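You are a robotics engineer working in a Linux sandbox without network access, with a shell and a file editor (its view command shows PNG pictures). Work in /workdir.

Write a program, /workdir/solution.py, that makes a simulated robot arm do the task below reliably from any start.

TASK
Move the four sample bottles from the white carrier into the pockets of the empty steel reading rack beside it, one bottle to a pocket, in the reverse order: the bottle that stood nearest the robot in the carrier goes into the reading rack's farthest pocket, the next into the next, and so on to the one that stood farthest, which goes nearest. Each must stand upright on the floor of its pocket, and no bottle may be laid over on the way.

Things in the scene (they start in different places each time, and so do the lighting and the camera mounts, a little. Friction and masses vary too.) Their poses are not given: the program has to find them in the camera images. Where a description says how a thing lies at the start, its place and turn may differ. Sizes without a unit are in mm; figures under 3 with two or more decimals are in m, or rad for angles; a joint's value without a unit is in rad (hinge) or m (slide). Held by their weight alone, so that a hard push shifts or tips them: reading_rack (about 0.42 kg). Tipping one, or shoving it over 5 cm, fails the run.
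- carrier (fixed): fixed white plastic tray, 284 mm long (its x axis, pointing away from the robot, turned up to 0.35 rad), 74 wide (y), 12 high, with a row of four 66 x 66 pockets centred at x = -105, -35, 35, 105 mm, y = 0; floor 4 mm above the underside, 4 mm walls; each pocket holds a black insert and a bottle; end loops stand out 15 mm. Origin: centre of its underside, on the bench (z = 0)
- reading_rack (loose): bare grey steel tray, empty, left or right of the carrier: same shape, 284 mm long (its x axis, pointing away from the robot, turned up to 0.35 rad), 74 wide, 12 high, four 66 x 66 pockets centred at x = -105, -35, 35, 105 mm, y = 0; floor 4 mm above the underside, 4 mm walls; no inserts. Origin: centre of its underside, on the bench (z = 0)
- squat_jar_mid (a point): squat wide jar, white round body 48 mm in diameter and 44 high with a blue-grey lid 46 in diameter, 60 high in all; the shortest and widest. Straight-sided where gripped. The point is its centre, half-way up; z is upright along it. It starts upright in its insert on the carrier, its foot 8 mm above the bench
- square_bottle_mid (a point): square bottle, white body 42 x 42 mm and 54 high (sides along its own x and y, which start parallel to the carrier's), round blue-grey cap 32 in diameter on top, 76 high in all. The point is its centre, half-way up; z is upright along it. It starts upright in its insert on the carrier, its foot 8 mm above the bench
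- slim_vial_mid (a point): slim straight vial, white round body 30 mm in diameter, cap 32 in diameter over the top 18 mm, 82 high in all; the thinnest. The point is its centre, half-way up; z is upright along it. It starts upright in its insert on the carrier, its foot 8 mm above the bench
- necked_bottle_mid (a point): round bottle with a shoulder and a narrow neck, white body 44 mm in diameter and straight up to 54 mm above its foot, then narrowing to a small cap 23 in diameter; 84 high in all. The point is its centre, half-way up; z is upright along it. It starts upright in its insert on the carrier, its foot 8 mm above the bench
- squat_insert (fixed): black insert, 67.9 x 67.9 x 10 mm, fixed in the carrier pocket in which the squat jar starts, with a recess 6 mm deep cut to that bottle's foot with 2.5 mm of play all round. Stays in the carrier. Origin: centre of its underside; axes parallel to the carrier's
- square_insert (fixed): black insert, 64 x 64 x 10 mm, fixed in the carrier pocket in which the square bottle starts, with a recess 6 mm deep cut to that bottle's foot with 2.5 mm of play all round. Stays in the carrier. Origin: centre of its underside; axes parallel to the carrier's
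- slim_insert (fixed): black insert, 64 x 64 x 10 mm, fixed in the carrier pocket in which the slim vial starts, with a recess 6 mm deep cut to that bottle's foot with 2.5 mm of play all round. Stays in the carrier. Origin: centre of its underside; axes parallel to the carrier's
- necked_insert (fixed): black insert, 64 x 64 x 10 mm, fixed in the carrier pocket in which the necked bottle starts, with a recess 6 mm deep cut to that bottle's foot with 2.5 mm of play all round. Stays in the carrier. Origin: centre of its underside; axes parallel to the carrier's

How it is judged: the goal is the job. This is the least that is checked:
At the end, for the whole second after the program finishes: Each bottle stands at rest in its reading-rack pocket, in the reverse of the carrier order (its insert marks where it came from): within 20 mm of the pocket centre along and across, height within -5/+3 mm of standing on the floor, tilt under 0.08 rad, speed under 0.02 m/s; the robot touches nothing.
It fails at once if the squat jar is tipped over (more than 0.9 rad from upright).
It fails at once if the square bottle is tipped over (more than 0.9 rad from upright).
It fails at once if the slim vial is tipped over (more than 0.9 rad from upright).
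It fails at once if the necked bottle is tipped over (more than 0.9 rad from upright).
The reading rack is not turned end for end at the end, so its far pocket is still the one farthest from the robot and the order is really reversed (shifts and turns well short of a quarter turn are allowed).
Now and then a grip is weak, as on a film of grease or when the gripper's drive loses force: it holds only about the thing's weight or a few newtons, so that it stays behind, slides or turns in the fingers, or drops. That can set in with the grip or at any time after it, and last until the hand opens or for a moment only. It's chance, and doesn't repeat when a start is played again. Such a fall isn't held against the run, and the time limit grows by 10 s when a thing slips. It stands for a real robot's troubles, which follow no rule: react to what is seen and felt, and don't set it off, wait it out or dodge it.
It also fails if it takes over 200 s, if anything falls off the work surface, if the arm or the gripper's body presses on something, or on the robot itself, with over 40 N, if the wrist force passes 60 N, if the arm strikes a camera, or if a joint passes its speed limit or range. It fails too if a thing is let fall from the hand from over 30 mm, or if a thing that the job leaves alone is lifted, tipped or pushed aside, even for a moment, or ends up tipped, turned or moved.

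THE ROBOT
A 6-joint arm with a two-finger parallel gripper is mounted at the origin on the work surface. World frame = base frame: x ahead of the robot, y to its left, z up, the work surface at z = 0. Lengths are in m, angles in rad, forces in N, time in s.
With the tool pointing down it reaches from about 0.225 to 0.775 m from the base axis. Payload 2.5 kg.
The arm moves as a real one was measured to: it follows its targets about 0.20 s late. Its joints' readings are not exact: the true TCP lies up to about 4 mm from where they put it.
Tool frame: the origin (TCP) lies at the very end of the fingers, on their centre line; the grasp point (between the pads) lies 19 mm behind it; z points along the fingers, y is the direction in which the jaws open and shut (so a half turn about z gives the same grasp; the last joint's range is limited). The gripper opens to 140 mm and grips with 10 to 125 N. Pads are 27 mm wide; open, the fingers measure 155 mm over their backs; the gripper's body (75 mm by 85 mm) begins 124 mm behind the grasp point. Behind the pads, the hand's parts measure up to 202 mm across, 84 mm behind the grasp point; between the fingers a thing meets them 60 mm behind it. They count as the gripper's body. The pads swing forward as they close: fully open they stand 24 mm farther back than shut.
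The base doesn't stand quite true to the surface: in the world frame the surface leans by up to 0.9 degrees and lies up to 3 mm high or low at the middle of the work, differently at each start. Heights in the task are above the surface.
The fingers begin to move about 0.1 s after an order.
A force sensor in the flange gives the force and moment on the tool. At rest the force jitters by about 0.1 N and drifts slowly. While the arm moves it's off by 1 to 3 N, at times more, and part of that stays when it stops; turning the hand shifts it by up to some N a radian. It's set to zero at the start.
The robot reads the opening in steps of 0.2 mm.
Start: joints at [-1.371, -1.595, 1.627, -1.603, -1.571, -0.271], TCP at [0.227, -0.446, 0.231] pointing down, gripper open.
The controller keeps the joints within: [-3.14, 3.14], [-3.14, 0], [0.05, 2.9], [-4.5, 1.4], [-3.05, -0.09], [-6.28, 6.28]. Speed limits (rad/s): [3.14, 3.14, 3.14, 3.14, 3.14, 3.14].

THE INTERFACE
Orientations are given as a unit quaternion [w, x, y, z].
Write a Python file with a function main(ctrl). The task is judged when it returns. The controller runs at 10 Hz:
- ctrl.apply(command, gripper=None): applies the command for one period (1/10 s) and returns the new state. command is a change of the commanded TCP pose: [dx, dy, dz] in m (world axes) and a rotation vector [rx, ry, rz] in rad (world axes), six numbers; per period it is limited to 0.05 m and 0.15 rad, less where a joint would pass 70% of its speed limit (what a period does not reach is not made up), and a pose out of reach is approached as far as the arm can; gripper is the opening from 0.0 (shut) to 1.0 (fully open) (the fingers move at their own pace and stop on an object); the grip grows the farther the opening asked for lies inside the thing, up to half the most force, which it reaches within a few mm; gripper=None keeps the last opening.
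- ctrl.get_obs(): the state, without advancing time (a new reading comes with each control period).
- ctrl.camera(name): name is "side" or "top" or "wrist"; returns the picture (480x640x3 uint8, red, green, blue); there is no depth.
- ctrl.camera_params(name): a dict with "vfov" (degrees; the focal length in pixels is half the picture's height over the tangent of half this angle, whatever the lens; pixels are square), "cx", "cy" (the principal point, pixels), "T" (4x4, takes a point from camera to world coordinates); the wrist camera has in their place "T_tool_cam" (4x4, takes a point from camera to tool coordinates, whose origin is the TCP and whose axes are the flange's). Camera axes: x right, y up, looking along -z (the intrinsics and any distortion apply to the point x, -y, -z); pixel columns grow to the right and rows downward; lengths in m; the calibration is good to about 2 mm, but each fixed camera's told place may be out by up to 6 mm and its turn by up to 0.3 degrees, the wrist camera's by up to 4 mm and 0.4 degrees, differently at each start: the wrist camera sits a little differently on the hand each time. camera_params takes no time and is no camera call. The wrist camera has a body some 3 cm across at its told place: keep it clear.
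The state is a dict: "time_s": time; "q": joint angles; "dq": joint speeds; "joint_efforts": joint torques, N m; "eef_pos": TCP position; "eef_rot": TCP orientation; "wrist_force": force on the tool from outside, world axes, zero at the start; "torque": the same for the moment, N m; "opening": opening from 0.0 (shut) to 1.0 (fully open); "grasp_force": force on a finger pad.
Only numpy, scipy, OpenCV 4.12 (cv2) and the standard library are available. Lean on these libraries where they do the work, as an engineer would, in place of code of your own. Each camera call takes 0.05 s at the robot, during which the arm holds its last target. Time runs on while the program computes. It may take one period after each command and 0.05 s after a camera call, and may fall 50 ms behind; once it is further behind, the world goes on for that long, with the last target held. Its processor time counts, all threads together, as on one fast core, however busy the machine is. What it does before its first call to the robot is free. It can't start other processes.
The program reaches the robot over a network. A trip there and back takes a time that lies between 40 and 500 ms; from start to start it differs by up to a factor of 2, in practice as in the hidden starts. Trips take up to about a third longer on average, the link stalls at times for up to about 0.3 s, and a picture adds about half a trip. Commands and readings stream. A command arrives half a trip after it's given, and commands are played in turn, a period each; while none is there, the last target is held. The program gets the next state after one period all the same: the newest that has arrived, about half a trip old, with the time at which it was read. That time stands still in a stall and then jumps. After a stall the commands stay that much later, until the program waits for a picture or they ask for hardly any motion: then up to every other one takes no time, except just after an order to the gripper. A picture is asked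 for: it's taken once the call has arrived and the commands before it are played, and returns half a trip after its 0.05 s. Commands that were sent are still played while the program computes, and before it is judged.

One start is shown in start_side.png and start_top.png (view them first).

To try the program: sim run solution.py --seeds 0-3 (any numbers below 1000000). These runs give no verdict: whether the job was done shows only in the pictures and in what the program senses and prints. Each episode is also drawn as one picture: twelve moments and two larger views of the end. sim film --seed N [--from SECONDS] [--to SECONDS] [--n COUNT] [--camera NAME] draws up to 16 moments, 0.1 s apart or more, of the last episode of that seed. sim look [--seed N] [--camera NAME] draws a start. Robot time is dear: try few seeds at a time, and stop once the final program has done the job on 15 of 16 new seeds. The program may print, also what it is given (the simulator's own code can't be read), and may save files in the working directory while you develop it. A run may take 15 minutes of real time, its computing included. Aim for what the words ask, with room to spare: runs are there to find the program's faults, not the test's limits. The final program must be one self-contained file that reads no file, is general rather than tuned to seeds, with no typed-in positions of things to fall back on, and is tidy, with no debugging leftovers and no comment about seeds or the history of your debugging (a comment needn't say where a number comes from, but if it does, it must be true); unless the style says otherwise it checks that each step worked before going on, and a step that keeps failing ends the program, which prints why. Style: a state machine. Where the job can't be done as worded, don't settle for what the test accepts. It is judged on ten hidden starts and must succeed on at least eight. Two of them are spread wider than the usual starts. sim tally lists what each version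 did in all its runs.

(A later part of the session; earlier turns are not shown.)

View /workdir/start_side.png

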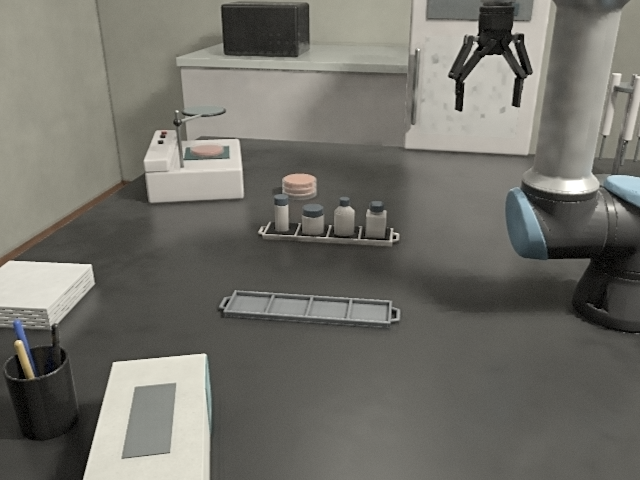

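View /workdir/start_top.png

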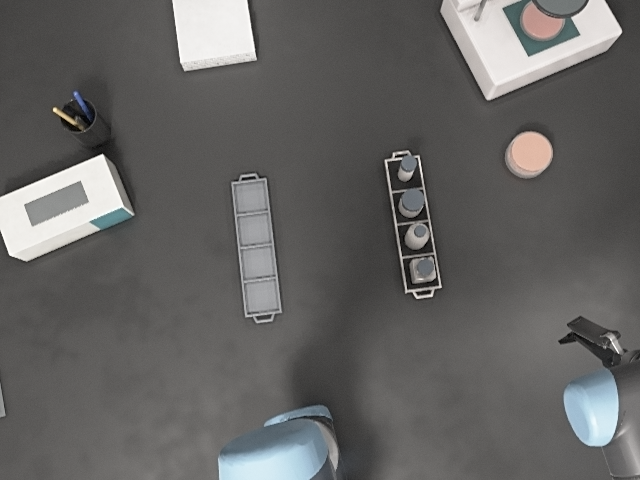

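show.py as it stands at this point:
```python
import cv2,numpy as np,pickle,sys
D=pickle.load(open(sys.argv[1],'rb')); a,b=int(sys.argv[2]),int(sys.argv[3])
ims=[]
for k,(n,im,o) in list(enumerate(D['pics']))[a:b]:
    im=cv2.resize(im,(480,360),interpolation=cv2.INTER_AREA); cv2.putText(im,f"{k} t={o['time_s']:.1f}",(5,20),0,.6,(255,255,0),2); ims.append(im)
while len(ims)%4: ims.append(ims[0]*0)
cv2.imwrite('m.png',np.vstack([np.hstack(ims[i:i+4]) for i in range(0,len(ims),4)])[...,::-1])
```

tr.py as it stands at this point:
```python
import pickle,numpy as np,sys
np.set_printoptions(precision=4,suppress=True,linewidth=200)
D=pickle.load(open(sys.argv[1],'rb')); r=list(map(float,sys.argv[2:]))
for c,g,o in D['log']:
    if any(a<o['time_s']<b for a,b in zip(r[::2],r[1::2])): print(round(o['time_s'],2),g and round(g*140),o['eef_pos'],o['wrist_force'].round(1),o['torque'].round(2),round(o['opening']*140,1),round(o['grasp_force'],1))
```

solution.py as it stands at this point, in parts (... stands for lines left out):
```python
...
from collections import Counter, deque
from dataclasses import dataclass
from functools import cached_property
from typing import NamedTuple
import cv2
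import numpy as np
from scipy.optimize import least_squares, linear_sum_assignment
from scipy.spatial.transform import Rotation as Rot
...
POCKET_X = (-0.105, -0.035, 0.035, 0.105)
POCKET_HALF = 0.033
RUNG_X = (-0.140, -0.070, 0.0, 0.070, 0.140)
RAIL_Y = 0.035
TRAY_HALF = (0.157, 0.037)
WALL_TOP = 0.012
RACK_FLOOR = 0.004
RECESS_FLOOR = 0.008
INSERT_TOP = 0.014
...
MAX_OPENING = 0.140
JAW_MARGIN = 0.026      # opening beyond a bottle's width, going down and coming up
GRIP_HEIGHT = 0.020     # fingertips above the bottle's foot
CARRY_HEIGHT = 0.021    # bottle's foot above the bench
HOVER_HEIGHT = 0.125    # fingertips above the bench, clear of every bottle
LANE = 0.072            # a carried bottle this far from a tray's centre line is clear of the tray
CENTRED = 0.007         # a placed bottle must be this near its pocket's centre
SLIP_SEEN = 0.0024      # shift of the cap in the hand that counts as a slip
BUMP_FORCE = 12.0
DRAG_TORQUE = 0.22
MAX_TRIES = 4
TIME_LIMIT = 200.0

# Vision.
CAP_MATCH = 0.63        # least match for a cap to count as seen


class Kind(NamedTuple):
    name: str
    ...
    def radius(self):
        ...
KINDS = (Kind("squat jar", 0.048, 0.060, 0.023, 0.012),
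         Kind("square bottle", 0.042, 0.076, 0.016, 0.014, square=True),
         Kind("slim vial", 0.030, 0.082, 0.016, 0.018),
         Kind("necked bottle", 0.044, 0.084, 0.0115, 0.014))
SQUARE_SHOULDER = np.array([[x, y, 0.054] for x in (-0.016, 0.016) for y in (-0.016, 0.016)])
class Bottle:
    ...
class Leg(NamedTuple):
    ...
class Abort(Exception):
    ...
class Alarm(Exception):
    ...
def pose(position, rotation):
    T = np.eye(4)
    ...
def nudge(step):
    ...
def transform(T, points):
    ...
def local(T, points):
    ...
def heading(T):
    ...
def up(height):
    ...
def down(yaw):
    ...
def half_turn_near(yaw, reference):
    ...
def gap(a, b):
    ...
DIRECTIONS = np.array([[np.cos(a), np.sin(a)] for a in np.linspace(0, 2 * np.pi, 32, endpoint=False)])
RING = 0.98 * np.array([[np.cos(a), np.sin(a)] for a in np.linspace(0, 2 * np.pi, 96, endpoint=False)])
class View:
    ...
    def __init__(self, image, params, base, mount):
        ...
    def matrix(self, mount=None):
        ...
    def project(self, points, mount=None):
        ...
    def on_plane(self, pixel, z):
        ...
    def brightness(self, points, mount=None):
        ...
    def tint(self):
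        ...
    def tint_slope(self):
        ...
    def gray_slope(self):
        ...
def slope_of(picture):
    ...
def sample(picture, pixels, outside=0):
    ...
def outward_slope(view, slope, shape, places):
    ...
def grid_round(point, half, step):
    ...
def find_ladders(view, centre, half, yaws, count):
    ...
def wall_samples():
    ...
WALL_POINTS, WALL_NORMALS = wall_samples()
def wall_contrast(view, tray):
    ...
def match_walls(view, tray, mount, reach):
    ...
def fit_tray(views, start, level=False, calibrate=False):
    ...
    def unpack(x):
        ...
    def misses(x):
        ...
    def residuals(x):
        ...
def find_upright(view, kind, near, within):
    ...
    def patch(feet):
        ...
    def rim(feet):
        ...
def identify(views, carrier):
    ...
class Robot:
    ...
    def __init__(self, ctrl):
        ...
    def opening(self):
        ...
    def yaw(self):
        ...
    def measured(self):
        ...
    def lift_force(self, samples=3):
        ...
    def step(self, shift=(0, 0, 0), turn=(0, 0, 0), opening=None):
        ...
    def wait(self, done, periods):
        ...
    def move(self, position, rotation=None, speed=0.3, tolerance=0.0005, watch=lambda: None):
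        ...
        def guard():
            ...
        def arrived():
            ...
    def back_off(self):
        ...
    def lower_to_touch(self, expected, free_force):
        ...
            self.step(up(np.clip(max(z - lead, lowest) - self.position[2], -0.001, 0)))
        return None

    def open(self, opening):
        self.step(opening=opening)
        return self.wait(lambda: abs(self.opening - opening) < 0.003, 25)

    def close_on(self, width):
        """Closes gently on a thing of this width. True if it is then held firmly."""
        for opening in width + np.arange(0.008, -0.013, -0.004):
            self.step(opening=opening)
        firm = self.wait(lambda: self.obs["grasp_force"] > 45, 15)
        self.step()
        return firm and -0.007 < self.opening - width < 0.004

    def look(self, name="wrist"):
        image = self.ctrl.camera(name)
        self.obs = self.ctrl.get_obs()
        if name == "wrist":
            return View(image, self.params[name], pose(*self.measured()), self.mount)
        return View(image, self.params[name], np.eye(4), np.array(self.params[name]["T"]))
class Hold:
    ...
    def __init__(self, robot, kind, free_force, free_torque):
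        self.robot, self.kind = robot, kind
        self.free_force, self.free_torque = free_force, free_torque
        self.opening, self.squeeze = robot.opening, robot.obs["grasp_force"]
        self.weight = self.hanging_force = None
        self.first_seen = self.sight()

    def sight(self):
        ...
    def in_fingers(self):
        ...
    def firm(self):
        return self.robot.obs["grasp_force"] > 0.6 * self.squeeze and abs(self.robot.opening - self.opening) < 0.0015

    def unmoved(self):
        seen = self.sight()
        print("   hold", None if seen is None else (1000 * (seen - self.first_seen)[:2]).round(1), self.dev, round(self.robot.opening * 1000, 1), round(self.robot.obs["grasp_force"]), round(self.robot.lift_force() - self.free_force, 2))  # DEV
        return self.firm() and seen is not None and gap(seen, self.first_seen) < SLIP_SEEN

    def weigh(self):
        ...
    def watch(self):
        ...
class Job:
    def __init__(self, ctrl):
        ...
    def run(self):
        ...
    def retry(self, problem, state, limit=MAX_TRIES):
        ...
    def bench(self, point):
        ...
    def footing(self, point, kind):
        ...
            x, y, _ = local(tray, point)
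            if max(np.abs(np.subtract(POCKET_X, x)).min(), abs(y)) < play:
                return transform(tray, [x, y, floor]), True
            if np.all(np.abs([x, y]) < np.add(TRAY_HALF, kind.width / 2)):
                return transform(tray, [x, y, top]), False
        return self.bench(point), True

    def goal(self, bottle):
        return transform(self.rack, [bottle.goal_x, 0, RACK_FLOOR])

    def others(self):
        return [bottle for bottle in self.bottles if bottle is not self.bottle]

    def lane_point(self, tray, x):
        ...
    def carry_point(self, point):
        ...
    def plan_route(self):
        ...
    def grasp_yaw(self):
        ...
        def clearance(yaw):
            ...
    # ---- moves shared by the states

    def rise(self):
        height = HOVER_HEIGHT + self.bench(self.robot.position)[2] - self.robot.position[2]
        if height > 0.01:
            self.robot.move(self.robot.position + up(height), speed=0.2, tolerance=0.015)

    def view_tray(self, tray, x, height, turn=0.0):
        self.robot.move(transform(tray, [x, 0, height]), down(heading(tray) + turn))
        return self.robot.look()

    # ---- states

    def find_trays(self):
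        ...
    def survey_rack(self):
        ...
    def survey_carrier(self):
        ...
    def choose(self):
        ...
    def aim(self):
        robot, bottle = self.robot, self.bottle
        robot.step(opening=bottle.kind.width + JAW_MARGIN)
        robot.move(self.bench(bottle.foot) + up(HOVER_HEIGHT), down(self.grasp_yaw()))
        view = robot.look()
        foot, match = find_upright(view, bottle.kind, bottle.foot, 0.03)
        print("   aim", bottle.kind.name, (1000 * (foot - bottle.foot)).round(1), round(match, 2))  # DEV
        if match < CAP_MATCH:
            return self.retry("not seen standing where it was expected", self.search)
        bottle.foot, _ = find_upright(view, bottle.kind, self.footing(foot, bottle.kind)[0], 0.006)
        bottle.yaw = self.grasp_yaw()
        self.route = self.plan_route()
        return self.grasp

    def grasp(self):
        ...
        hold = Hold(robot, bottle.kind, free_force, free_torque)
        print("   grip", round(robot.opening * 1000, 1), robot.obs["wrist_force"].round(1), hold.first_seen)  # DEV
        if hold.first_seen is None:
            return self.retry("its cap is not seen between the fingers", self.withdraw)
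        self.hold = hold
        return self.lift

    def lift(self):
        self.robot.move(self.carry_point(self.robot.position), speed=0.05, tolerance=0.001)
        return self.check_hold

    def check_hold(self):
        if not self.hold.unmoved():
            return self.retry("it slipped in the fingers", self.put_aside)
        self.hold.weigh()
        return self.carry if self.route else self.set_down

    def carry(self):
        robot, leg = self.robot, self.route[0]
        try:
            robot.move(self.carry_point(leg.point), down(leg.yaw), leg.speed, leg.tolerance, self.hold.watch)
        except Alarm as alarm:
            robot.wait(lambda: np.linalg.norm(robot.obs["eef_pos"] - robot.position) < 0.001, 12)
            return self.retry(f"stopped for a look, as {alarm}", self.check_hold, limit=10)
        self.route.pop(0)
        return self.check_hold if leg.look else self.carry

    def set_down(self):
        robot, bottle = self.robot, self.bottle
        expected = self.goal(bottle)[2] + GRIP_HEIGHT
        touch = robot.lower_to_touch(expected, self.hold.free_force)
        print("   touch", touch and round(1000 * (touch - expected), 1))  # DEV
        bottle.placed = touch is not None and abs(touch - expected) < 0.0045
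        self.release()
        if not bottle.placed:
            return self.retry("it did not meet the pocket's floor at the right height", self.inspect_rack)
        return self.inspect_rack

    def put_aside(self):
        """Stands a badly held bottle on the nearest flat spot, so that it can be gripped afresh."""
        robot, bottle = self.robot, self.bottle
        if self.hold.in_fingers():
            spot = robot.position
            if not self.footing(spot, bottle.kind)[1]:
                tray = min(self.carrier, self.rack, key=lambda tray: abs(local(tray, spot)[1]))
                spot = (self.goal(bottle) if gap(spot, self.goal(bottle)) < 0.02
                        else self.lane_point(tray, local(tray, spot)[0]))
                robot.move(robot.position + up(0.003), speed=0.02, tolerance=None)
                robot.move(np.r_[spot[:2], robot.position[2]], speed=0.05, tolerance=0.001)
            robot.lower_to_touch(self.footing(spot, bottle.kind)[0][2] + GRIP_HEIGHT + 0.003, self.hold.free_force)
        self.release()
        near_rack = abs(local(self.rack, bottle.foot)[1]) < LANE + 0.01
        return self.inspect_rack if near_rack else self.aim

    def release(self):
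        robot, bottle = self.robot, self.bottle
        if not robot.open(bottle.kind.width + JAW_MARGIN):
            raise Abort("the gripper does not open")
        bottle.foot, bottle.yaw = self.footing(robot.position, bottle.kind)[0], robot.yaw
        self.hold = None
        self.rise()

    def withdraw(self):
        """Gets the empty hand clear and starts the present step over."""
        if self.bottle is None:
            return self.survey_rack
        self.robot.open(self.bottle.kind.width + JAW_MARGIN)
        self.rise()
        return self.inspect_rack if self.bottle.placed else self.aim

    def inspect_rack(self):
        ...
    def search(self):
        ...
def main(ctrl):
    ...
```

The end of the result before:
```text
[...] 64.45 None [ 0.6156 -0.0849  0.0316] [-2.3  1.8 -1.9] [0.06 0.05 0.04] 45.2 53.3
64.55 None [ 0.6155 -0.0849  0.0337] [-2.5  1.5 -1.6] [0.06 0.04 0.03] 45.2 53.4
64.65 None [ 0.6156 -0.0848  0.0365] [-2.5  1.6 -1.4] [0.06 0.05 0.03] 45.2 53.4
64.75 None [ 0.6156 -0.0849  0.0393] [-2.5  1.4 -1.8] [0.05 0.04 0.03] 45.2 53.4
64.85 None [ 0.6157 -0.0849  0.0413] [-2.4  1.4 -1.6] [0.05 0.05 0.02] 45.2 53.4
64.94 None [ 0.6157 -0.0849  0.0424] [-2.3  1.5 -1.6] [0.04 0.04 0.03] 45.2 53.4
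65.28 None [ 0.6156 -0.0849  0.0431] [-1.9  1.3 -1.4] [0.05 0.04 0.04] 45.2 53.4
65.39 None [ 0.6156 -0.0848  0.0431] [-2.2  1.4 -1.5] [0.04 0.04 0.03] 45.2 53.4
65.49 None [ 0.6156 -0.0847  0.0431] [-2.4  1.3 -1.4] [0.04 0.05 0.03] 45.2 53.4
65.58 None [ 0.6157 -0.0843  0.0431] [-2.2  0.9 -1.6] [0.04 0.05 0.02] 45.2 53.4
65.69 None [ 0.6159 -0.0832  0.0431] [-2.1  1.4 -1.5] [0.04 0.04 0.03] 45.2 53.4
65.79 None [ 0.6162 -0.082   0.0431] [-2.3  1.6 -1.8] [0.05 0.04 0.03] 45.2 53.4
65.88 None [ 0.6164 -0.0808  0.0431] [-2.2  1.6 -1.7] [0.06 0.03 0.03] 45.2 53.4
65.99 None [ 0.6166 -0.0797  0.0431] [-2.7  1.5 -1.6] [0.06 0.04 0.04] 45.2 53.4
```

```bash
cd /workdir; python3 show.py d/run_20914687_451.pkl 24 44; python3 tr.py d/run_20914687_451.pkl 96.8 99 111.3 114.5
```

View /workdir/m.png

```text
96.91 None [0.6292 0.2014 0.0403] [ 3.1 -2.3  1.2] [-0.2  -0.05  0.04] 47.0 13.0
97.0 None [0.6293 0.2015 0.0395] [ 2.9 -2.2  1.1] [-0.2  -0.06  0.03] 47.0 13.3
97.09 None [0.6293 0.2014 0.0388] [ 3.3 -2.2  1.3] [-0.19 -0.05  0.03] 47.0 13.6
97.2 None [0.6293 0.2015 0.0382] [ 3.1 -2.2  1.5] [-0.2  -0.05  0.04] 47.0 13.8
97.3 None [0.6293 0.2014 0.0376] [ 3.  -2.   1.5] [-0.21 -0.05  0.03] 47.0 14.0
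97.4 None [0.6293 0.2014 0.037 ] [ 3.  -2.4  1.8] [-0.22 -0.06  0.03] 47.0 14.2
97.5 None [0.6293 0.2014 0.0363] [ 2.8 -2.7  1.4] [-0.22 -0.06  0.03] 47.2 13.2
97.6 None [0.6292 0.2014 0.0357] [ 3.1 -2.5  1.6] [-0.22 -0.05  0.03] 47.2 12.6
97.7 None [0.6292 0.2014 0.035 ] [ 3.  -2.4  1.6] [-0.23 -0.04  0.04] 47.2 12.6
97.8 None [0.6292 0.2014 0.0344] [ 3.  -2.4  1.9] [-0.22 -0.04  0.03] 47.2 12.6
97.9 None [0.6293 0.2014 0.0337] [ 3.  -2.4  1.6] [-0.21 -0.03  0.03] 47.2 12.6
98.0 74 [0.6292 0.2014 0.0332] [ 3.2 -2.4  1.7] [-0.21 -0.04  0.04] 47.2 12.6
98.1 None [0.6292 0.2014 0.0332] [ 3.7 -2.  -1. ] [-0.08 -0.24  0.03] 47.2 12.4
98.2 None [0.6292 0.2014 0.0337] [ 3.4 -1.8  0.5] [-0.03 -0.09  0.03] 55.1 0.0
98.3 None [0.6292 0.2014 0.0341] [ 3.1 -1.7  0.3] [-0.03 -0.09  0.03] 73.8 0.0
98.4 None [0.6292 0.2014 0.0343] [ 3.2 -1.6  0.2] [-0.03 -0.09  0.03] 74.0 0.0
98.51 None [0.6292 0.2014 0.0344] [ 3.2 -1.7  0. ] [-0.03 -0.09  0.03] 74.0 0.0
98.6 None [0.6292 0.2014 0.0349] [ 3.3 -1.7 -0.1] [-0.05 -0.11  0.04] 74.0 0.0
98.7 None [0.6291 0.2014 0.0374] [ 3.  -1.8 -0.2] [-0.03 -0.1   0.04] 74.0 0.0
98.8 None [0.6291 0.2014 0.0436] [ 3.  -0.9 -1.2] [-0.02 -0.09  0.02] 74.0 0.0
98.89 None [0.6292 0.2014 0.0527] [ 3.4 -1.9 -0.8] [-0.04 -0.1   0.03] 74.0 0.0
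111.33 None [0.4289 0.0016 0.0423] [ 3.7 -1.8 -1.9] [-0.03 -0.11  0.03] 44.4 67.2
111.42 None [0.4289 0.0016 0.0417] [ 3.4 -2.  -1.9] [-0.03 -0.12  0.04] 44.4 67.2
111.53 None [0.4289 0.0016 0.0409] [ 3.4 -1.9 -2.1] [-0.05 -0.12  0.04] 44.4 67.2
111.62 None [0.4289 0.0016 0.0401] [ 3.2 -1.6 -1.9] [-0.04 -0.1   0.03] 44.4 67.2
111.72 None [0.4289 0.0016 0.0395] [ 3.4 -1.9 -1.9] [-0.04 -0.11  0.04] 44.4 67.2
111.83 None [0.4289 0.0016 0.0388] [ 3.4 -1.8 -2.2] [-0.05 -0.1   0.04] 44.4 67.2
111.92 None [0.4289 0.0016 0.038 ] [ 3.4 -1.8 -1.8] [-0.04 -0.1   0.03] 44.4 67.2
112.03 None [0.4289 0.0016 0.0373] [ 3.2 -1.6 -1.6] [-0.04 -0.09  0.03] 44.4 67.2
112.12 None [0.4289 0.0016 0.0366] [ 3.3 -1.9 -1.7] [-0.05 -0.11  0.04] 44.4 67.2
112.22 None [0.4289 0.0016 0.036 ] [ 3.7 -1.8 -1.8] [-0.04 -0.1   0.03] 44.4 67.2
112.32 None [0.4289 0.0016 0.0353] [ 3.2 -1.7 -1.7] [-0.04 -0.1   0.03] 44.4 67.2
112.43 None [0.4289 0.0016 0.0345] [ 3.4 -1.7 -1.8] [-0.04 -0.1   0.04] 44.4 67.2
112.53 None [0.4289 0.0016 0.0338] [ 3.4 -1.8 -1.6] [-0.05 -0.11  0.04] 44.4 67.2
112.62 None [0.4289 0.0016 0.0331] [ 3.2 -1.8 -1.8] [-0.04 -0.11  0.04] 44.4 67.2
112.72 None [0.4289 0.0016 0.0325] [ 3.  -1.7 -1.6] [-0.03 -0.1   0.04] 44.4 67.2
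112.83 None [0.4289 0.0016 0.0317] [ 3.5 -1.6 -1.7] [-0.04 -0.11  0.02] 44.4 67.2
112.92 None [0.4289 0.0016 0.031 ] [ 3.5 -1.6 -2.2] [-0.04 -0.11  0.04] 44.4 67.2
113.03 None [0.4289 0.0015 0.0304] [ 3.5 -2.  -1.7] [-0.05 -0.12  0.04] 44.4 67.2
113.12 None [0.4289 0.0016 0.0296] [ 3.2 -2.  -1.8] [-0.05 -0.09  0.03] 44.4 67.2
113.22 None [0.4289 0.0016 0.0289] [ 3.  -1.4 -1.7] [-0.04 -0.09  0.03] 44.4 67.2
113.33 None [0.4289 0.0016 0.0282] [ 3.6 -1.5 -1.5] [-0.03 -0.1   0.03] 44.4 67.2
113.42 None [0.4289 0.0016 0.0275] [ 3.3 -2.  -1.8] [-0.04 -0.1   0.04] 44.4 67.2
113.53 None [0.4289 0.0016 0.0268] [ 3.3 -1.9 -1.8] [-0.04 -0.1   0.04] 44.4 67.2
113.62 None [0.4289 0.0016 0.0263] [ 2.7 -1.5  2.9] [0.02 0.24 0.03] 44.4 67.8
113.72 None [0.4291 0.0015 0.0263] [ 1.4 -0.9  5.5] [0.08 0.47 0.01] 44.4 68.0
113.83 74 [0.4293 0.0015 0.0262] [ 0.5 -0.8 10.8] [ 0.18  0.84 -0.  ] 44.4 68.5
113.92 None [0.4294 0.0015 0.0262] [ 1.8 -0.9  7.9] [0.06 0.42 0.01] 44.4 68.4
114.03 None [0.429  0.0015 0.0261] [ 3.  -1.6  0. ] [-0.03 -0.08  0.03] 52.3 0.0
114.12 None [0.4289 0.0016 0.0262] [ 3.2 -1.9  0.2] [-0.03 -0.1   0.03] 73.4 0.0
114.22 None [0.4289 0.0016 0.0263] [ 3.1 -1.9  0.1] [-0.04 -0.11  0.02] 74.0 0.0
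114.33 None [0.4289 0.0016 0.0263] [ 3.  -1.9  0.2] [-0.04 -0.1   0.03] 74.0 0.0
114.42 None [0.4288 0.0016 0.0268] [ 3.6 -1.4  0. ] [-0.03 -0.1   0.05] 74.0 0.0
```

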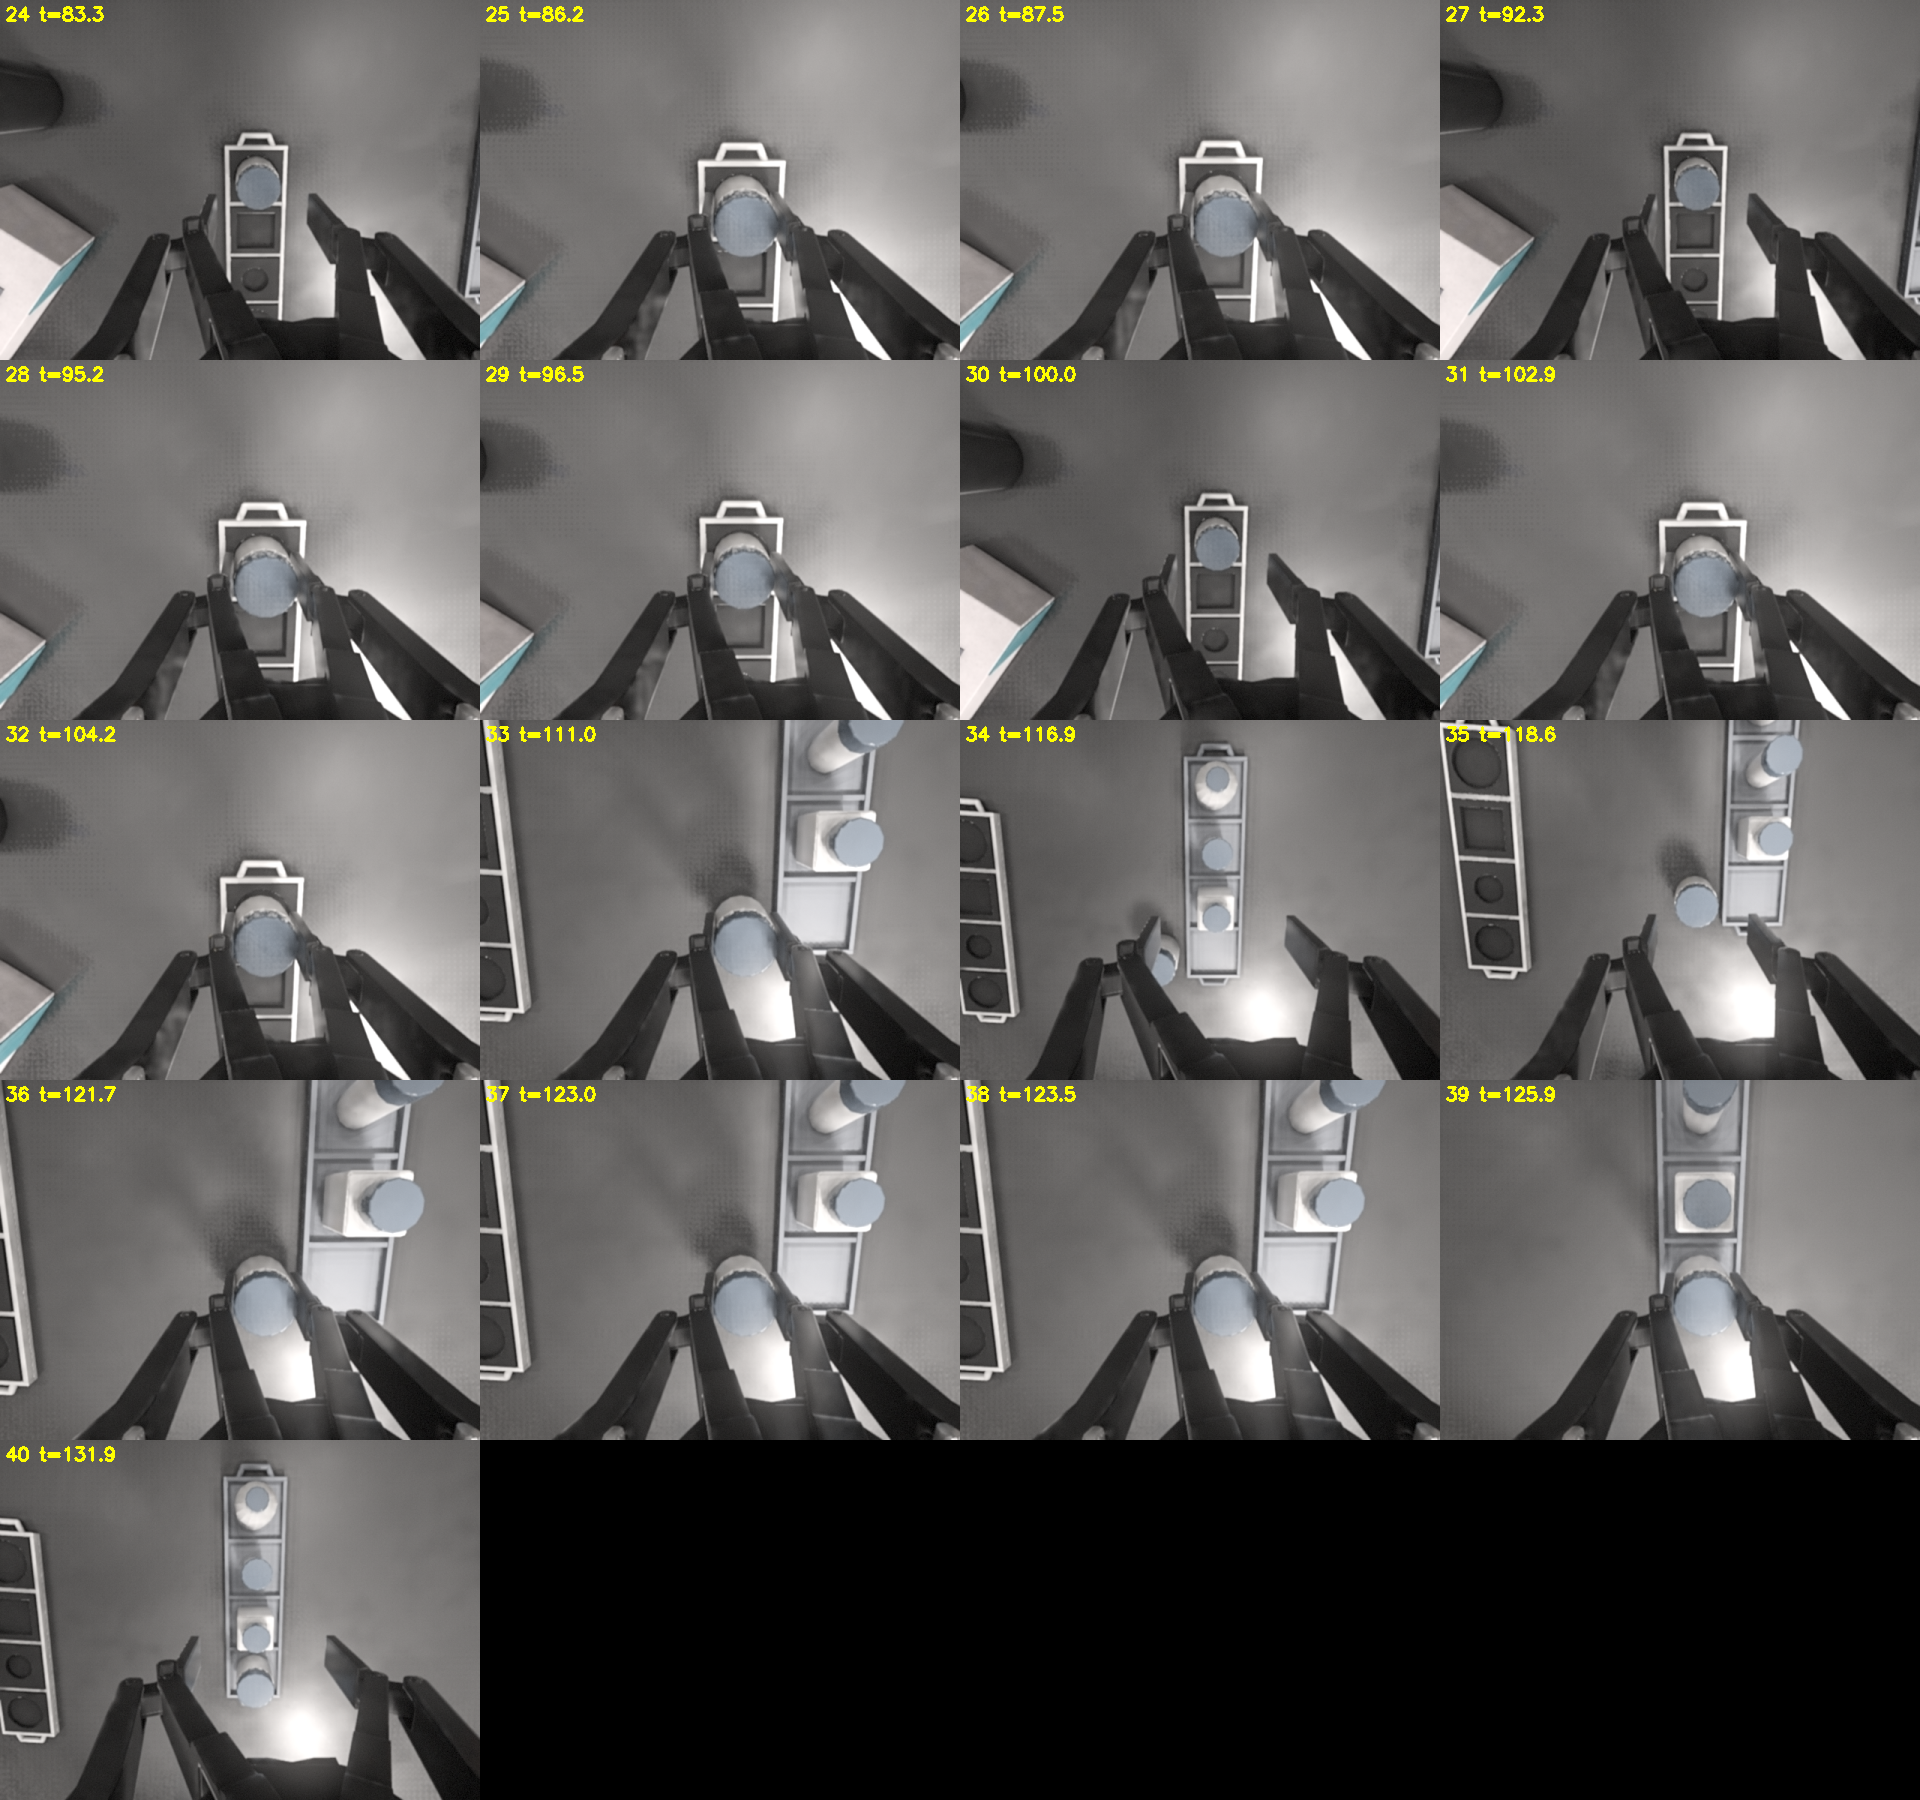

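```bash
cd /workdir; python3 - <<'E'
s=open('solution.py').read()
def between(a,b,new):
    global s
    i=s.index(a); j=s.index(b,i); s=s[:i]+new+s[j:]
def rep(a,b):
    global s
    assert s.count(a)==1,(a,s.count(a)); s=s.replace(a,b)
rep("MAX_TRIES = 4\nTIME_LIMIT = 200.0\n","FIRM_GRIP = 40.0        # force on a pad\nMAX_TRIES = 4\nMAX_SLIPS = 8\n")
between('    def close_on','    def look','''    def close_on(self, width):
        """Closes gently on a thing of this width. True if the fingers stop at that width."""
        for opening in width + np.arange(0.008, -0.013, -0.004):
            self.step(opening=opening)
        self.wait(lambda: self.obs["grasp_force"] > FIRM_GRIP, 12)
        self.step()
        return -0.007 < self.opening - width < 0.004

''')
rep('self.opening, self.squeeze = robot.opening, robot.obs["grasp_force"]','self.opening = robot.opening')
rep('> 0.6 * self.squeeze and','> FIRM_GRIP and')
rep("return self.firm() and seen is not None and","return seen is not None and")
between('        return self.grasp\n','    def lift(self)','''        return self.descend

    def descend(self):
        robot, bottle = self.robot, self.bottle
        above = np.r_[bottle.foot[:2], robot.position[2] - 0.005]
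        robot.move(above, down(bottle.yaw), tolerance=0.002 if gap(above, robot.position) > 0.005 else None)
        robot.move(bottle.foot + up(GRIP_HEIGHT), speed=0.13, tolerance=0.001)
        return self.grip

    def grip(self):
        robot, kind = self.robot, self.bottle.kind
        free_force, free_torque = robot.lift_force(), robot.obs["torque"]
        if not robot.close_on(kind.width):
            return self.retry("the fingers did not stop at its width", self.withdraw)
        hold = Hold(robot, kind, free_force, free_torque)
        print("   grip", round(robot.opening * 1000, 1), round(robot.obs["grasp_force"]), robot.obs["wrist_force"].round(1), hold.first_seen is not None and (1000 * hold.first_seen[:2]).round(1))  # DEV
        if hold.first_seen is None:
            return self.retry("its cap is not seen between the fingers", self.withdraw)
        if not hold.firm():
            self.open_fingers()
            robot.step()
            return self.retry("the grip is weak", self.grip, MAX_SLIPS)
        self.hold = hold
        return self.lift

''')
between('        if not self.hold.unmoved():','        return self.carry if self.route','''        if not self.hold.unmoved():
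            return self.retry("it slipped in the fingers", self.put_aside, MAX_SLIPS)
        if self.route and not self.hold.firm():
            return self.retry("the grip is weak", self.put_aside, MAX_SLIPS)
        self.hold.weigh()
''')
rep("self.check_hold, limit=10)","self.check_hold, MAX_SLIPS)")
between('        if self.hold.in_fingers():','        self.release()\n        near_rack','''        if self.hold.in_fingers():
            spot = self.flat_spot(robot.position)
            if gap(spot, robot.position) > 0.001:
                robot.move(robot.position + up(0.003), speed=0.02, tolerance=None)
                robot.move(np.r_[spot[:2], robot.position[2]], speed=0.05, tolerance=0.001)
            robot.lower_to_touch(spot[2] + GRIP_HEIGHT + 0.003, self.hold.free_force)
''')
rep('''    def goal(self, bottle):''','''    def flat_spot(self, point):
        """The nearest flat place for the bottle in hand: its pocket, where it came from, or the bench."""
        bottle = self.bottle
        if gap(point, self.goal(bottle)) < 0.02:
            return self.goal(bottle)
        if gap(point, bottle.foot) < 0.01 and self.footing(bottle.foot, bottle.kind)[1]:
            return bottle.foot
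        spot, flat = self.footing(point, bottle.kind)
        if flat:
            return spot
        tray = min(self.carrier, self.rack, key=lambda tray: abs(local(tray, point)[1]))
        return self.bench(self.lane_point(tray, local(tray, point)[0]))

    def goal(self, bottle):''')
between('    def release(self):','    def withdraw','')
rep('''    def view_tray(''','''    def open_fingers(self):
        if not self.robot.open(self.bottle.kind.width + JAW_MARGIN):
            raise Abort("the gripper does not open")

    def release(self):
        self.open_fingers()
        self.bottle.foot, _ = self.footing(self.robot.position, self.bottle.kind)
        self.bottle.yaw, self.hold = self.robot.yaw, None
        self.rise()

    def view_tray(''')
rep("        self.robot.open(self.bottle.kind.width + JAW_MARGIN)\n        self.rise()","        self.open_fingers()\n        self.rise()")
open('solution.py','w').write(s)
E
cat > inj.py <<'E'


# test harness: loosen the fingers at a chosen moment, optionally hiding it from the gripper readings
_J={}
_init=Job.__init__
def _new(self,ctrl):
    _J['job']=self; _init(self,Inj(ctrl))
Job.__init__=_new
class Inj:
    def __init__(s,c): s.c=c; s.done=set(); s.fake=None; s.o=None; s.left=None
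    def camera(s,n): return s.c.camera(n)
    def camera_params(s,n): return s.c.camera_params(n)
    def f(s,o):
        if s.fake: o=dict(o,opening=s.fake[0],grasp_force=s.fake[1])
        return o
    def get_obs(s): return s.f(s.c.get_obs())
    def apply(s,cmd,g=None):
        j=_J['job']
        if g is not None: s.fake=None; s.left=None
        elif s.left is not None:
            s.left-=1
            if s.left<=0: g=(j.bottle.kind.width-.012)/.14; s.left=None
        elif j.hold:
            i=j.bottles.index(j.bottle); where,val,mode=PLAN[i]
            p=j.robot.position; yc=abs(local(j.carrier,p)[1]); yr=abs(local(j.rack,p)[1])
            hit={'c':yc>val,'r':yr<val,'down':not j.route and p[2]<j.goal(j.bottle)[2]+.02+val}[where]
            if hit and i not in s.done:
                s.done.add(i); w=max(j.bottle.kind.width,2*j.bottle.kind.cap_radius)
                g=(w+(.03 if mode=='wide' else .0005))/.14
                if mode!='wide': s.fake=(s.o['opening'],s.o['grasp_force'])
                if mode=='moment': s.left=2
                print('INJECT',PLAN[i],s.o['time_s'])
        s.o=s.c.apply(cmd,g); return s.f(s.o)
E
mkinj(){ (cat solution.py; echo "PLAN=$1"; cat inj.py rec.py) > inj_dev.py; }
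mkinj "[('c',.12,'grease'),('c',.025,'grease'),('r',.07,'grease'),('r',.045,'grease')]"; sim run inj_dev.py --seeds 9
mkinj "[('c',.0005,'grease'),('r',.16,'wide'),('down',.012,'moment'),('r',.025,'moment')]"; sim run inj_dev.py --seeds 10
```

```text
seed 9: ran (168.3 s, 0.49 s of it while the program computed)
  peaks (forces smoothed over 0.04 s; joint_speed as a share of its limit): {'wrist_N': 12.96, 'joint_speed': 0.41}
  printed:
       trays [(0.91, array([ 0.58 , -0.088]), np.float64(0.2), np.float32(3.3046544)), (0.85, array([0.587, 0.166]), np.float64(0.28), np.float32(1.0560244))]
       rack 0.9955555555555555 [-0.005  -0.0003  0.0008] [1.e-04 2.e-03 1.e+00] [-0.0009 -0.0031  0.0001]
       match [0.98 0.97 0.92 0.95] [137. 106. 145. 221.]
       carrier 0.8533333333333334 [-0.004  -0.0014  0.0016] [2.e-03 5.e-04 1.e+00] ['squat jar', 'slim vial', 'necked bottle', 'square bottle']
    16.3 aim
       aim squat jar [-1.5  0.6  0. ] 0.94
       grip 44.8 61 [-6.2  4.9 11.7] [0.6 0. ]
       hold [0. 0.] 0.86 44.8 62 -2.33
    INJECT ('c', 0.12, 'grease') 27.0667
    28.1 s: squat jar: stopped for a look, as the bottle dragged
       hold None 0.51 44.8 62 -0.12
    28.4 s: squat jar: it slipped in the fingers
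    28.4 put_aside
    34.8 aim
       aim squat jar [0.6 0.9 0. ] 0.93
       grip 44.6 62 [-0.2  0.4  5.5] [0.  0.3]
       hold [-0.3  0. ] 0.82 44.6 62 -1.95
       hold [ 0.6 -0.6] 0.85 44.6 62 -1.78
       hold [0.6 0.3] 0.79 44.6 62 -1.83
       touch 0.2
       inspect 1.0 [-0.1 -0.1] [0.3 0. ] 0.87 
    52.8 aim
       aim slim vial [-1.2  0.3  0. ] 0.9
       grip 30.4 61 [-1.8  4.   2.1] [-0.3 -0.3]
       hold [0.  0.6] 0.86 30.4 61 -1.21
    INJECT ('c', 0.025, 'grease') 60.9
    62.0 s: slim vial: stopped for a look, as the bottle dragged
       hold None 0.57 30.4 61 -0.12
    62.3 s: slim vial: it slipped in the fingers
    62.3 put_aside
    68.8 aim
       aim slim vial [0.3 0.3 0. ] 0.94
       grip 30.4 61 [-2.   4.4  1.7] [-0.3  0.3]
       hold [ 0.  -0.3] 0.89 30.4 61 -1.24
       hold [ 0.6 -0.3] 0.85 30.4 61 -0.89
       hold [ 0.3 -0.3] 0.78 30.4 61 -0.94
       touch -0.4
       inspect 1.0 [0.1 0. ] [0.3 0. ] 0.86 [0.9 0. ] 0.81 
    88.3 aim
       aim necked bottle [-0.3  0.   0. ] 0.88
       grip 41.4 61 [-3.2  4.2  5.2] [-0.6  0.6]
       hold [0. 0.] 0.81 41.4 62 -1.44
       hold [0.3 0. ] 0.81 41.4 62 -1.48
    INJECT ('r', 0.07, 'grease') 99.25
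    100.2 s: necked bottle: stopped for a look, as the bottle's weight went
       hold None 0.51 41.4 62 0.24
    100.6 s: necked bottle: it slipped in the fingers
    100.6 put_aside
       inspect 1.0 [-2.5  8.8] [0.6 0. ] 0.88 [0.9 0. ] 0.79 
    110.8 aim
       aim necked bottle [-0.6  0.   0. ] 0.89
       grip 41.4 62 [-1.9  4.   4.4] [0.3 0.3]
       hold [-0.6  0.3] 0.79 41.4 62 -1.39
       hold [-0.3  0. ] 0.79 41.4 62 -1.3
       hold [-0.  0.] 0.76 41.4 62 -1.32
       touch 0.5
       inspect 0.96 [ 0. -0.] [0.3 0. ] 0.86 [0.9 0. ] 0.8 [1.5 0.3] 0.83 
    127.3 aim
       aim square bottle [0.  0.3 0. ] 0.89
       grip 40.0 61 [-2.1  4.   3.2] [-0.9  0. ]
       hold [0.3 0. ] 0.87 40.0 62 -1.56
       hold [0.6 0.6] 0.88 40.0 62 -1.45
    INJECT ('r', 0.045, 'grease') 142.25
    143.2 s: square bottle: stopped for a look, as the bottle's weight went
       hold [4.8 1.2] 0.75 40.0 62 -1.2
    143.6 s: square bottle: it slipped in the fingers
    143.6 put_aside
       inspect 0.91 [-0.  0.] [0.3 0. ] 0.87 [ 1.2 -0.3] 0.8 [0.6 0. ] 0.86 
    153.3 aim
       aim square bottle [-0.9  0.   0. ] 0.93
       grip 40.2 61 [-2.1  3.9  5. ] [-0.3  0. ]
       hold [0. 0.] 0.88 40.0 62 -1.56
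       hold [0. 0.] 0.88 40.0 62 -1.65
       hold [0. 0.] 0.88 40.0 62 -1.82
       touch 0.4
       inspect 0.91 [ 0.  -0.1] [0.3 0. ] 0.87 [0.9 0. ] 0.8 [0. 0.] 0.86 [0.  0.9] 0.95 
    All four bottles stand in the reading rack, in reverse order.
    saved d/run_21125873_451.pkl
seed 9 drawn, picture: /workdir/pics/film_11_9.png
1 run
seed 10: ran (150.67 s, 0.51 s of it while the program computed)
  peaks (forces smoothed over 0.04 s; joint_speed as a share of its limit): {'wrist_N': 36.29, 'joint_speed': 0.41}
  printed:
       trays [(0.97, array([ 0.517, -0.183]), np.float64(0.24), np.float32(1.0242192)), (0.92, array([0.536, 0.133]), np.float64(-0.26), np.float32(3.532572))]
       rack 1.0 [ 0.0034 -0.0003  0.0005] [0.e+00 3.e-04 1.e+00] [0.0011 0.0005 0.0001]
       match [0.92 0.96 0.96 0.97] [198. 229. 166.  58.]
       carrier 0.84 [0.0008 0.0026 0.0014] [ 0.0035 -0.0013  1.    ] ['necked bottle', 'square bottle', 'squat jar', 'slim vial']
    14.2 aim
       aim necked bottle [ 0.  -0.3  0. ] 0.87
       grip 41.8 61 [-4.8 -4.5 11.5] [ 0.  -0.3]
       hold [ 0. -0.] 0.81 41.6 62 -2.07
    INJECT ('c', 0.0005, 'grease') 19.55
    21.3 s: necked bottle: stopped for a look, as the bottle dragged
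       hold None 0.6 41.6 62 4.71
    21.6 s: necked bottle: it slipped in the fingers
    21.6 put_aside
    24.6 aim
       aim necked bottle [-0.3  0.6  0. ] 0.88
       grip 41.6 61 [-4.1 -3.4 10.3] [ 0.  -0.3]
       hold [0. 0.] 0.81 41.6 62 -2.11
       hold [0.  0.3] 0.89 41.6 62 -1.79
       hold [0.3 0.3] 0.84 41.6 62 -2.13
       touch -1.0
       inspect 1.0 [-0.2 -0. ] [0.6 0. ] 0.93 
    45.1 aim
       aim square bottle [-0.6 -0.9  0. ] 0.91
       grip 40.4 61 [-2.7 -2.3  7.2] [ 0.  -0.3]
       hold [0. 0.] 0.91 40.2 62 -2.04
    INJECT ('r', 0.16, 'wide') 55.575
    56.4 s: square bottle: stopped for a look, as the grip changed
       hold None 0.57 72.0 0 -0.07
    56.6 s: square bottle: it slipped in the fingers
    56.6 put_aside
    62.2 aim
       aim square bottle [-2.7 11.1  0. ] 0.93
       grip 40.2 61 [ 0.6 -3.   5.2] [ 0.  -0.3]
       hold [0.6 0.3] 0.9 40.2 62 -2.38
       hold [0.3 0.6] 0.91 40.2 62 -2.0
       hold [0.6 0.3] 0.86 40.2 62 -2.71
       touch -0.2
       inspect 1.0 [0.1 0.1] [0.3 0. ] 0.93 [1.5 0. ] 0.97 
    76.8 aim
       aim squat jar [-0.3 -0.6  0. ] 0.97
       grip 45.0 62 [-3.5 -4.8  9.6] [0.3 0.6]
       hold [-0.3  0.3] 0.91 45.0 62 -2.04
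       hold [0.3 0.3] 0.93 45.0 62 -2.41
       hold [ 0.3 -0.6] 0.86 45.0 62 -1.79
    INJECT ('down', 0.012, 'moment') 92.0667
       touch 11.3
    94.1 s: squat jar: it did not meet the pocket's floor at the right height
       inspect 0.96 [-0. -0.] [0.6 0. ] 0.93 [1.5 0. ] 0.97 
    95.3 aim
       aim squat jar [-0.6  0.   0. ] 0.86
       grip 47.4 9 [ 1.7 -3.5  0.9] [0.6 0. ]
    99.8 s: squat jar: the grip is weak
       grip 45.0 62 [ 0.4 -2.9  7.5] [0.9 0. ]
       hold [0.3 0. ] 0.85 44.8 62 -2.2
       hold [0.3 0. ] 0.85 44.8 62 -2.27
       hold [0. 0.] 0.84 44.8 62 -2.31
       touch 0.6
       inspect 0.96 [0. 0.] [0.3 0.3] 0.93 [1.5 0. ] 0.97 [0.3 1.2] 0.86 
    108.1 aim
       aim slim vial [-1.2 -1.2  0. ] 0.97
       grip 30.6 61 [ 0.3 -2.2  1.5] [0.6 0.6]
       hold [0. 0.] 0.93 30.6 61 -0.67
    115.1 s: slim vial: stopped for a look, as the grip changed
       hold [5.1 0.9] 0.73 31.8 5 -0.59
    115.4 s: slim vial: it slipped in the fingers
    115.4 put_aside
    118.1 aim
       aim slim vial [ 1.5 -0.3  0. ] 0.97
       grip 30.6 61 [ 0.3 -2.2  1.8] [-0.6  0. ]
       hold [0. 0.] 0.94 30.6 61 -0.87
       hold [ 0.6 -0.3] 0.92 30.6 61 -0.86
    INJECT ('r', 0.025, 'moment') 131.475
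       hold [3.9 0.3] 0.73 30.6 61 -0.98
    132.9 s: slim vial: it slipped in the fingers
    132.9 put_aside
       inspect 0.95 [ 0. -0.] [0.6 0.3] 0.93 [1.5 0. ] 0.97 [0.3 1.2] 0.86 
    137.1 aim
       aim slim vial [-0.9 -0.6  0. ] 0.87
       grip 30.6 61 [ 1.4 -2.7  2.4] [ 0.6 -0.6]
       hold [0.3 0. ] 0.88 30.6 61 -1.09
       hold [0.3 0. ] 0.87 30.6 61 -1.12
       hold [0.3 0. ] 0.87 30.6 61 -1.18
       touch 0.1
       inspect 0.95 [-0.  0.] [0.6 0. ] 0.93 [1.5 0. ] 0.97 [0.3 1.2] 0.87 [1.5 0. ] 0.92 
    All four bottles stand in the reading rack, in reverse order.
    saved d/run_21255976_451.pkl
seed 10 drawn, picture: /workdir/pics/film_12_10.png
1 run
```

```bash
cd /workdir; python3 - <<'E'
import pickle,numpy as np,time,glob
from solution import *
np.set_printoptions(precision=4,suppress=True,linewidth=200)
D=pickle.load(open('d/run_21255976_451.pkl','rb'))
for c,g,o in D['log']:
    if np.linalg.norm(o['wrist_force'])>14: print(round(o['time_s'],2),o['eef_pos'],o['wrist_force'].round(1))
rng=np.random.default_rng(0)
for f in ['d/run_21255976_451.pkl','d/run_21125873_451.pkl','d/run_20886829_451.pkl','d/run_20914687_451.pkl']:
    D=pickle.load(open(f,'rb'));P=D['P'];pics=D['pics']
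    def W(k,m=P['wrist']['T_tool_cam']):
        n,im,o=pics[k]; return View(im,P['wrist'],pose(o['eef_pos'],Rot.from_quat(o['eef_rot'],scalar_first=True)),m)
    top=View(pics[0][1],P['top'],np.eye(4),P['top']['T'])
    rack,car=sorted([T for s,T in find_ladders(top,np.array([.52,0,0]),(.4,.5),np.arange(-.6,.61,.02),2)],key=lambda T:wall_contrast(top,T))
    rack,m,q=fit_tray([W(k) for k in(1,2,3)],rack,calibrate=True)
    v=W(-1,m); rack,_,q=fit_tray([v],rack,level=True)
    for i in range(8):
        d=np.r_[rng.uniform(-.02,.02),rng.uniform(-.05,.05)*(i>2),0,0,0,rng.uniform(-.25,.25)*(i%2)]
        st=rack@nudge(d); r,_,a=fit_tray([v],st,level=True); a0=a
        if a<.6:
            (_,rough),=find_ladders(v,st[:3,3],(.22,.12),heading(st)+np.arange(-.4,.41,.02),1)
            r,_,a=max(fit_tray([v],rough,level=True),(r,None,a),key=lambda f:f[2])
        print(d[[0,1,5]],round(a0,2),round(a,2),local(rack,r[:3,3])[:2],round(heading(r)-heading(rack),3))
    t=time.time()
    for kind in KINDS:
        S=sorted([find_upright(v,kind,tile,.025) for tile in grid_round(rack[:3,3]+[0,.06,.004],.15,.05)],key=lambda s:-s[1])
        print(kind.name,[(local(rack,a)[:2].round(3).tolist(),round(float(b),2)) for a,b in S[:5]])
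    print(time.time()-t)
E
```

```text
92.57 [ 0.4865 -0.1919  0.0358] [-3.5 -0.5 21.4]
92.67 [ 0.4868 -0.1921  0.0357] [-4.7  1.1 30.9]
92.77 [ 0.4872 -0.1923  0.0356] [-5.6  1.1 36. ]
92.86 [ 0.4871 -0.1923  0.0357] [-0.4 -1.6 17.3]
116.78 [0.6386 0.1087 0.0436] [-3.3 -2.9 16.2]
134.18 [ 0.4184 -0.2086  0.034 ] [-0.9  0.4 17.3]
134.28 [ 0.4187 -0.2088  0.0339] [-2.6  2.  25.1]
146.41 [ 0.4185 -0.2086  0.0244] [-0.9 -0.4 14.6]
[ 0.0055 -0.     -0.    ] 0.93 0.93 [0. 0.] 0.0
[-0.0193  0.      0.2064] 0.2 0.93 [ 0. -0.] 0.0
[0.0043 0.     0.    ] 0.95 0.95 [0.0001 0.    ] -0.0
[ 0.0174  0.0316 -0.2486] 0.17 0.95 [0. 0.] 0.0
[ 0.0143 -0.0466  0.    ] 0.09 0.95 [0. 0.] 0.0
[-0.013   0.0363  0.0207] 0.19 0.95 [0. 0.] 0.0
[-0.008  -0.0077 -0.    ] 0.93 0.93 [-0. -0.] 0.0
[-0.015   0.0171  0.0736] 0.4 0.93 [0. 0.] -0.0
squat jar [([-0.034, 0.001], 0.87), ([-0.036, -0.003], 0.73), ([0.122, 0.002], 0.53), ([0.122, 0.003], 0.52), ([-0.112, -0.007], 0.51)]
square bottle [([0.037, -0.0], 0.97), ([-0.106, -0.0], 0.94), ([0.073, -0.015], 0.49), ([-0.024, 0.006], 0.48), ([0.072, 0.02], 0.47)]
slim vial [([0.037, -0.0], 0.96), ([-0.103, 0.0], 0.92), ([-0.026, -0.006], 0.47), ([-0.023, 0.005], 0.46), ([-0.03, 0.008], 0.46)]
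necked bottle [([0.105, 0.0], 0.93), ([0.034, 0.003], 0.57), ([-0.103, 0.006], 0.55), ([-0.103, 0.007], 0.54), ([0.008, 0.024], 0.53)]
0.6136910915374756
[ 0.0046 -0.      0.    ] 0.91 0.91 [ 0. -0.] -0.0
[0.0192 0.     0.0752] 0.57 0.91 [-0. -0.] -0.0
[ 0.0075 -0.     -0.    ] 0.91 0.91 [-0. -0.] -0.0
[ 0.0089  0.0025 -0.0949] 0.91 0.91 [ 0. -0.] -0.001
[-0.0006  0.0389  0.    ] 0.25 0.91 [-0. -0.] -0.0
[-0.0057  0.0072 -0.0891] 0.57 0.91 [-0. -0.] -0.0
[ 0.0038 -0.0162 -0.    ] 0.75 0.75 [-0.0001 -0.0092] -0.004
[ 0.0156 -0.0273  0.0616] 0.12 0.91 [-0. -0.] -0.0
squat jar [([0.105, -0.0], 0.87), ([0.032, -0.01], 0.51), ([-0.11, -0.007], 0.5), ([0.122, 0.003], 0.48), ([0.106, 0.219], 0.44)]
square bottle [([-0.105, 0.001], 0.95), ([0.035, -0.001], 0.8), ([0.109, 0.208], 0.5), ([-0.039, -0.007], 0.47), ([-0.04, 0.003], 0.43)]
slim vial [([-0.101, 0.001], 0.89), ([0.036, -0.0], 0.8), ([0.107, 0.205], 0.49), ([-0.037, -0.011], 0.45), ([-0.155, 0.07], 0.4)]
necked bottle [([-0.035, 0.0], 0.86), ([-0.104, 0.001], 0.69), ([-0.037, -0.003], 0.62), ([0.11, 0.197], 0.54), ([0.04, -0.003], 0.45)]
0.6359364986419678
[-0.0166  0.      0.    ] 0.72 0.72 [-0.0081 -0.    ] 0.0
[-0.0104  0.     -0.2207] 0.17 0.93 [-0. -0.] 0.0
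[-0.0066 -0.     -0.    ] 0.92 0.92 [-0.0001 -0.    ] 0.0
[ 0.0119 -0.0269 -0.224 ] 0.17 0.93 [-0. -0.] 0.0
[-0.0038 -0.0301 -0.    ] 0.24 0.93 [-0. -0.] 0.0
[ 0.0032 -0.0201  0.086 ] 0.32 0.93 [-0. -0.] -0.0
[-0.012   0.0442 -0.    ] 0.27 0.93 [-0.  0.] -0.0
[-0.0158  0.0129  0.2136] 0.2 0.93 [-0.0001  0.    ] -0.0
squat jar [([0.105, 0.002], 0.85), ([0.106, -0.0], 0.83), ([0.03, -0.008], 0.49), ([0.029, -0.008], 0.48), ([0.03, -0.009], 0.47)]
square bottle [([0.036, 0.001], 0.98), ([-0.108, -0.001], 0.9), ([0.112, 0.004], 0.44), ([0.002, 0.022], 0.43), ([-0.045, -0.001], 0.43)]
slim vial [([0.037, 0.001], 0.97), ([-0.105, -0.0], 0.88), ([0.11, 0.005], 0.44), ([-0.044, -0.001], 0.44), ([0.003, 0.021], 0.43)]
necked bottle [([-0.031, 0.001], 0.84), ([0.034, 0.004], 0.58), ([0.005, -0.015], 0.55), ([0.008, 0.023], 0.55), ([-0.098, -0.113], 0.55)]
0.5976705551147461
[-0.0024  0.     -0.    ] 0.92 0.92 [-0. -0.] 0.0
[-0.003   0.      0.2475] 0.24 0.92 [-0.  0.] 0.0
[ 0.018 -0.     0.   ] 0.65 0.65 [0.0087 0.    ] 0.0
[-0.0001  0.0029  0.1429] 0.29 0.92 [-0. -0.] -0.0
[-0.0034  0.0234  0.    ] 0.37 0.92 [-0. -0.] 0.0
[ 0.0173 -0.0385  0.1145] 0.19 0.92 [ 0. -0.] -0.0
[ 0.0171  0.0468 -0.    ] 0.11 0.92 [-0. -0.] 0.0
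[0.0145 0.0481 0.2286] 0.05 0.92 [-0. -0.] 0.0
squat jar [([-0.104, -0.0], 0.88), ([-0.038, -0.007], 0.55), ([0.033, -0.008], 0.53), ([0.033, -0.008], 0.53), ([0.03, -0.007], 0.53)]
square bottle [([-0.035, 0.0], 0.92), ([0.035, -0.0], 0.87), ([-0.096, 0.008], 0.5), ([-0.095, -0.113], 0.45), ([0.112, -0.001], 0.43)]
slim vial [([-0.034, 0.001], 0.88), ([0.035, 0.0], 0.86), ([-0.029, 0.001], 0.55), ([-0.093, 0.007], 0.51), ([-0.091, -0.112], 0.44)]
necked bottle [([0.105, 0.001], 0.94), ([-0.089, -0.105], 0.58), ([-0.037, 0.003], 0.58), ([-0.03, 0.005], 0.54), ([0.033, 0.005], 0.5)]
0.6126434803009033
```

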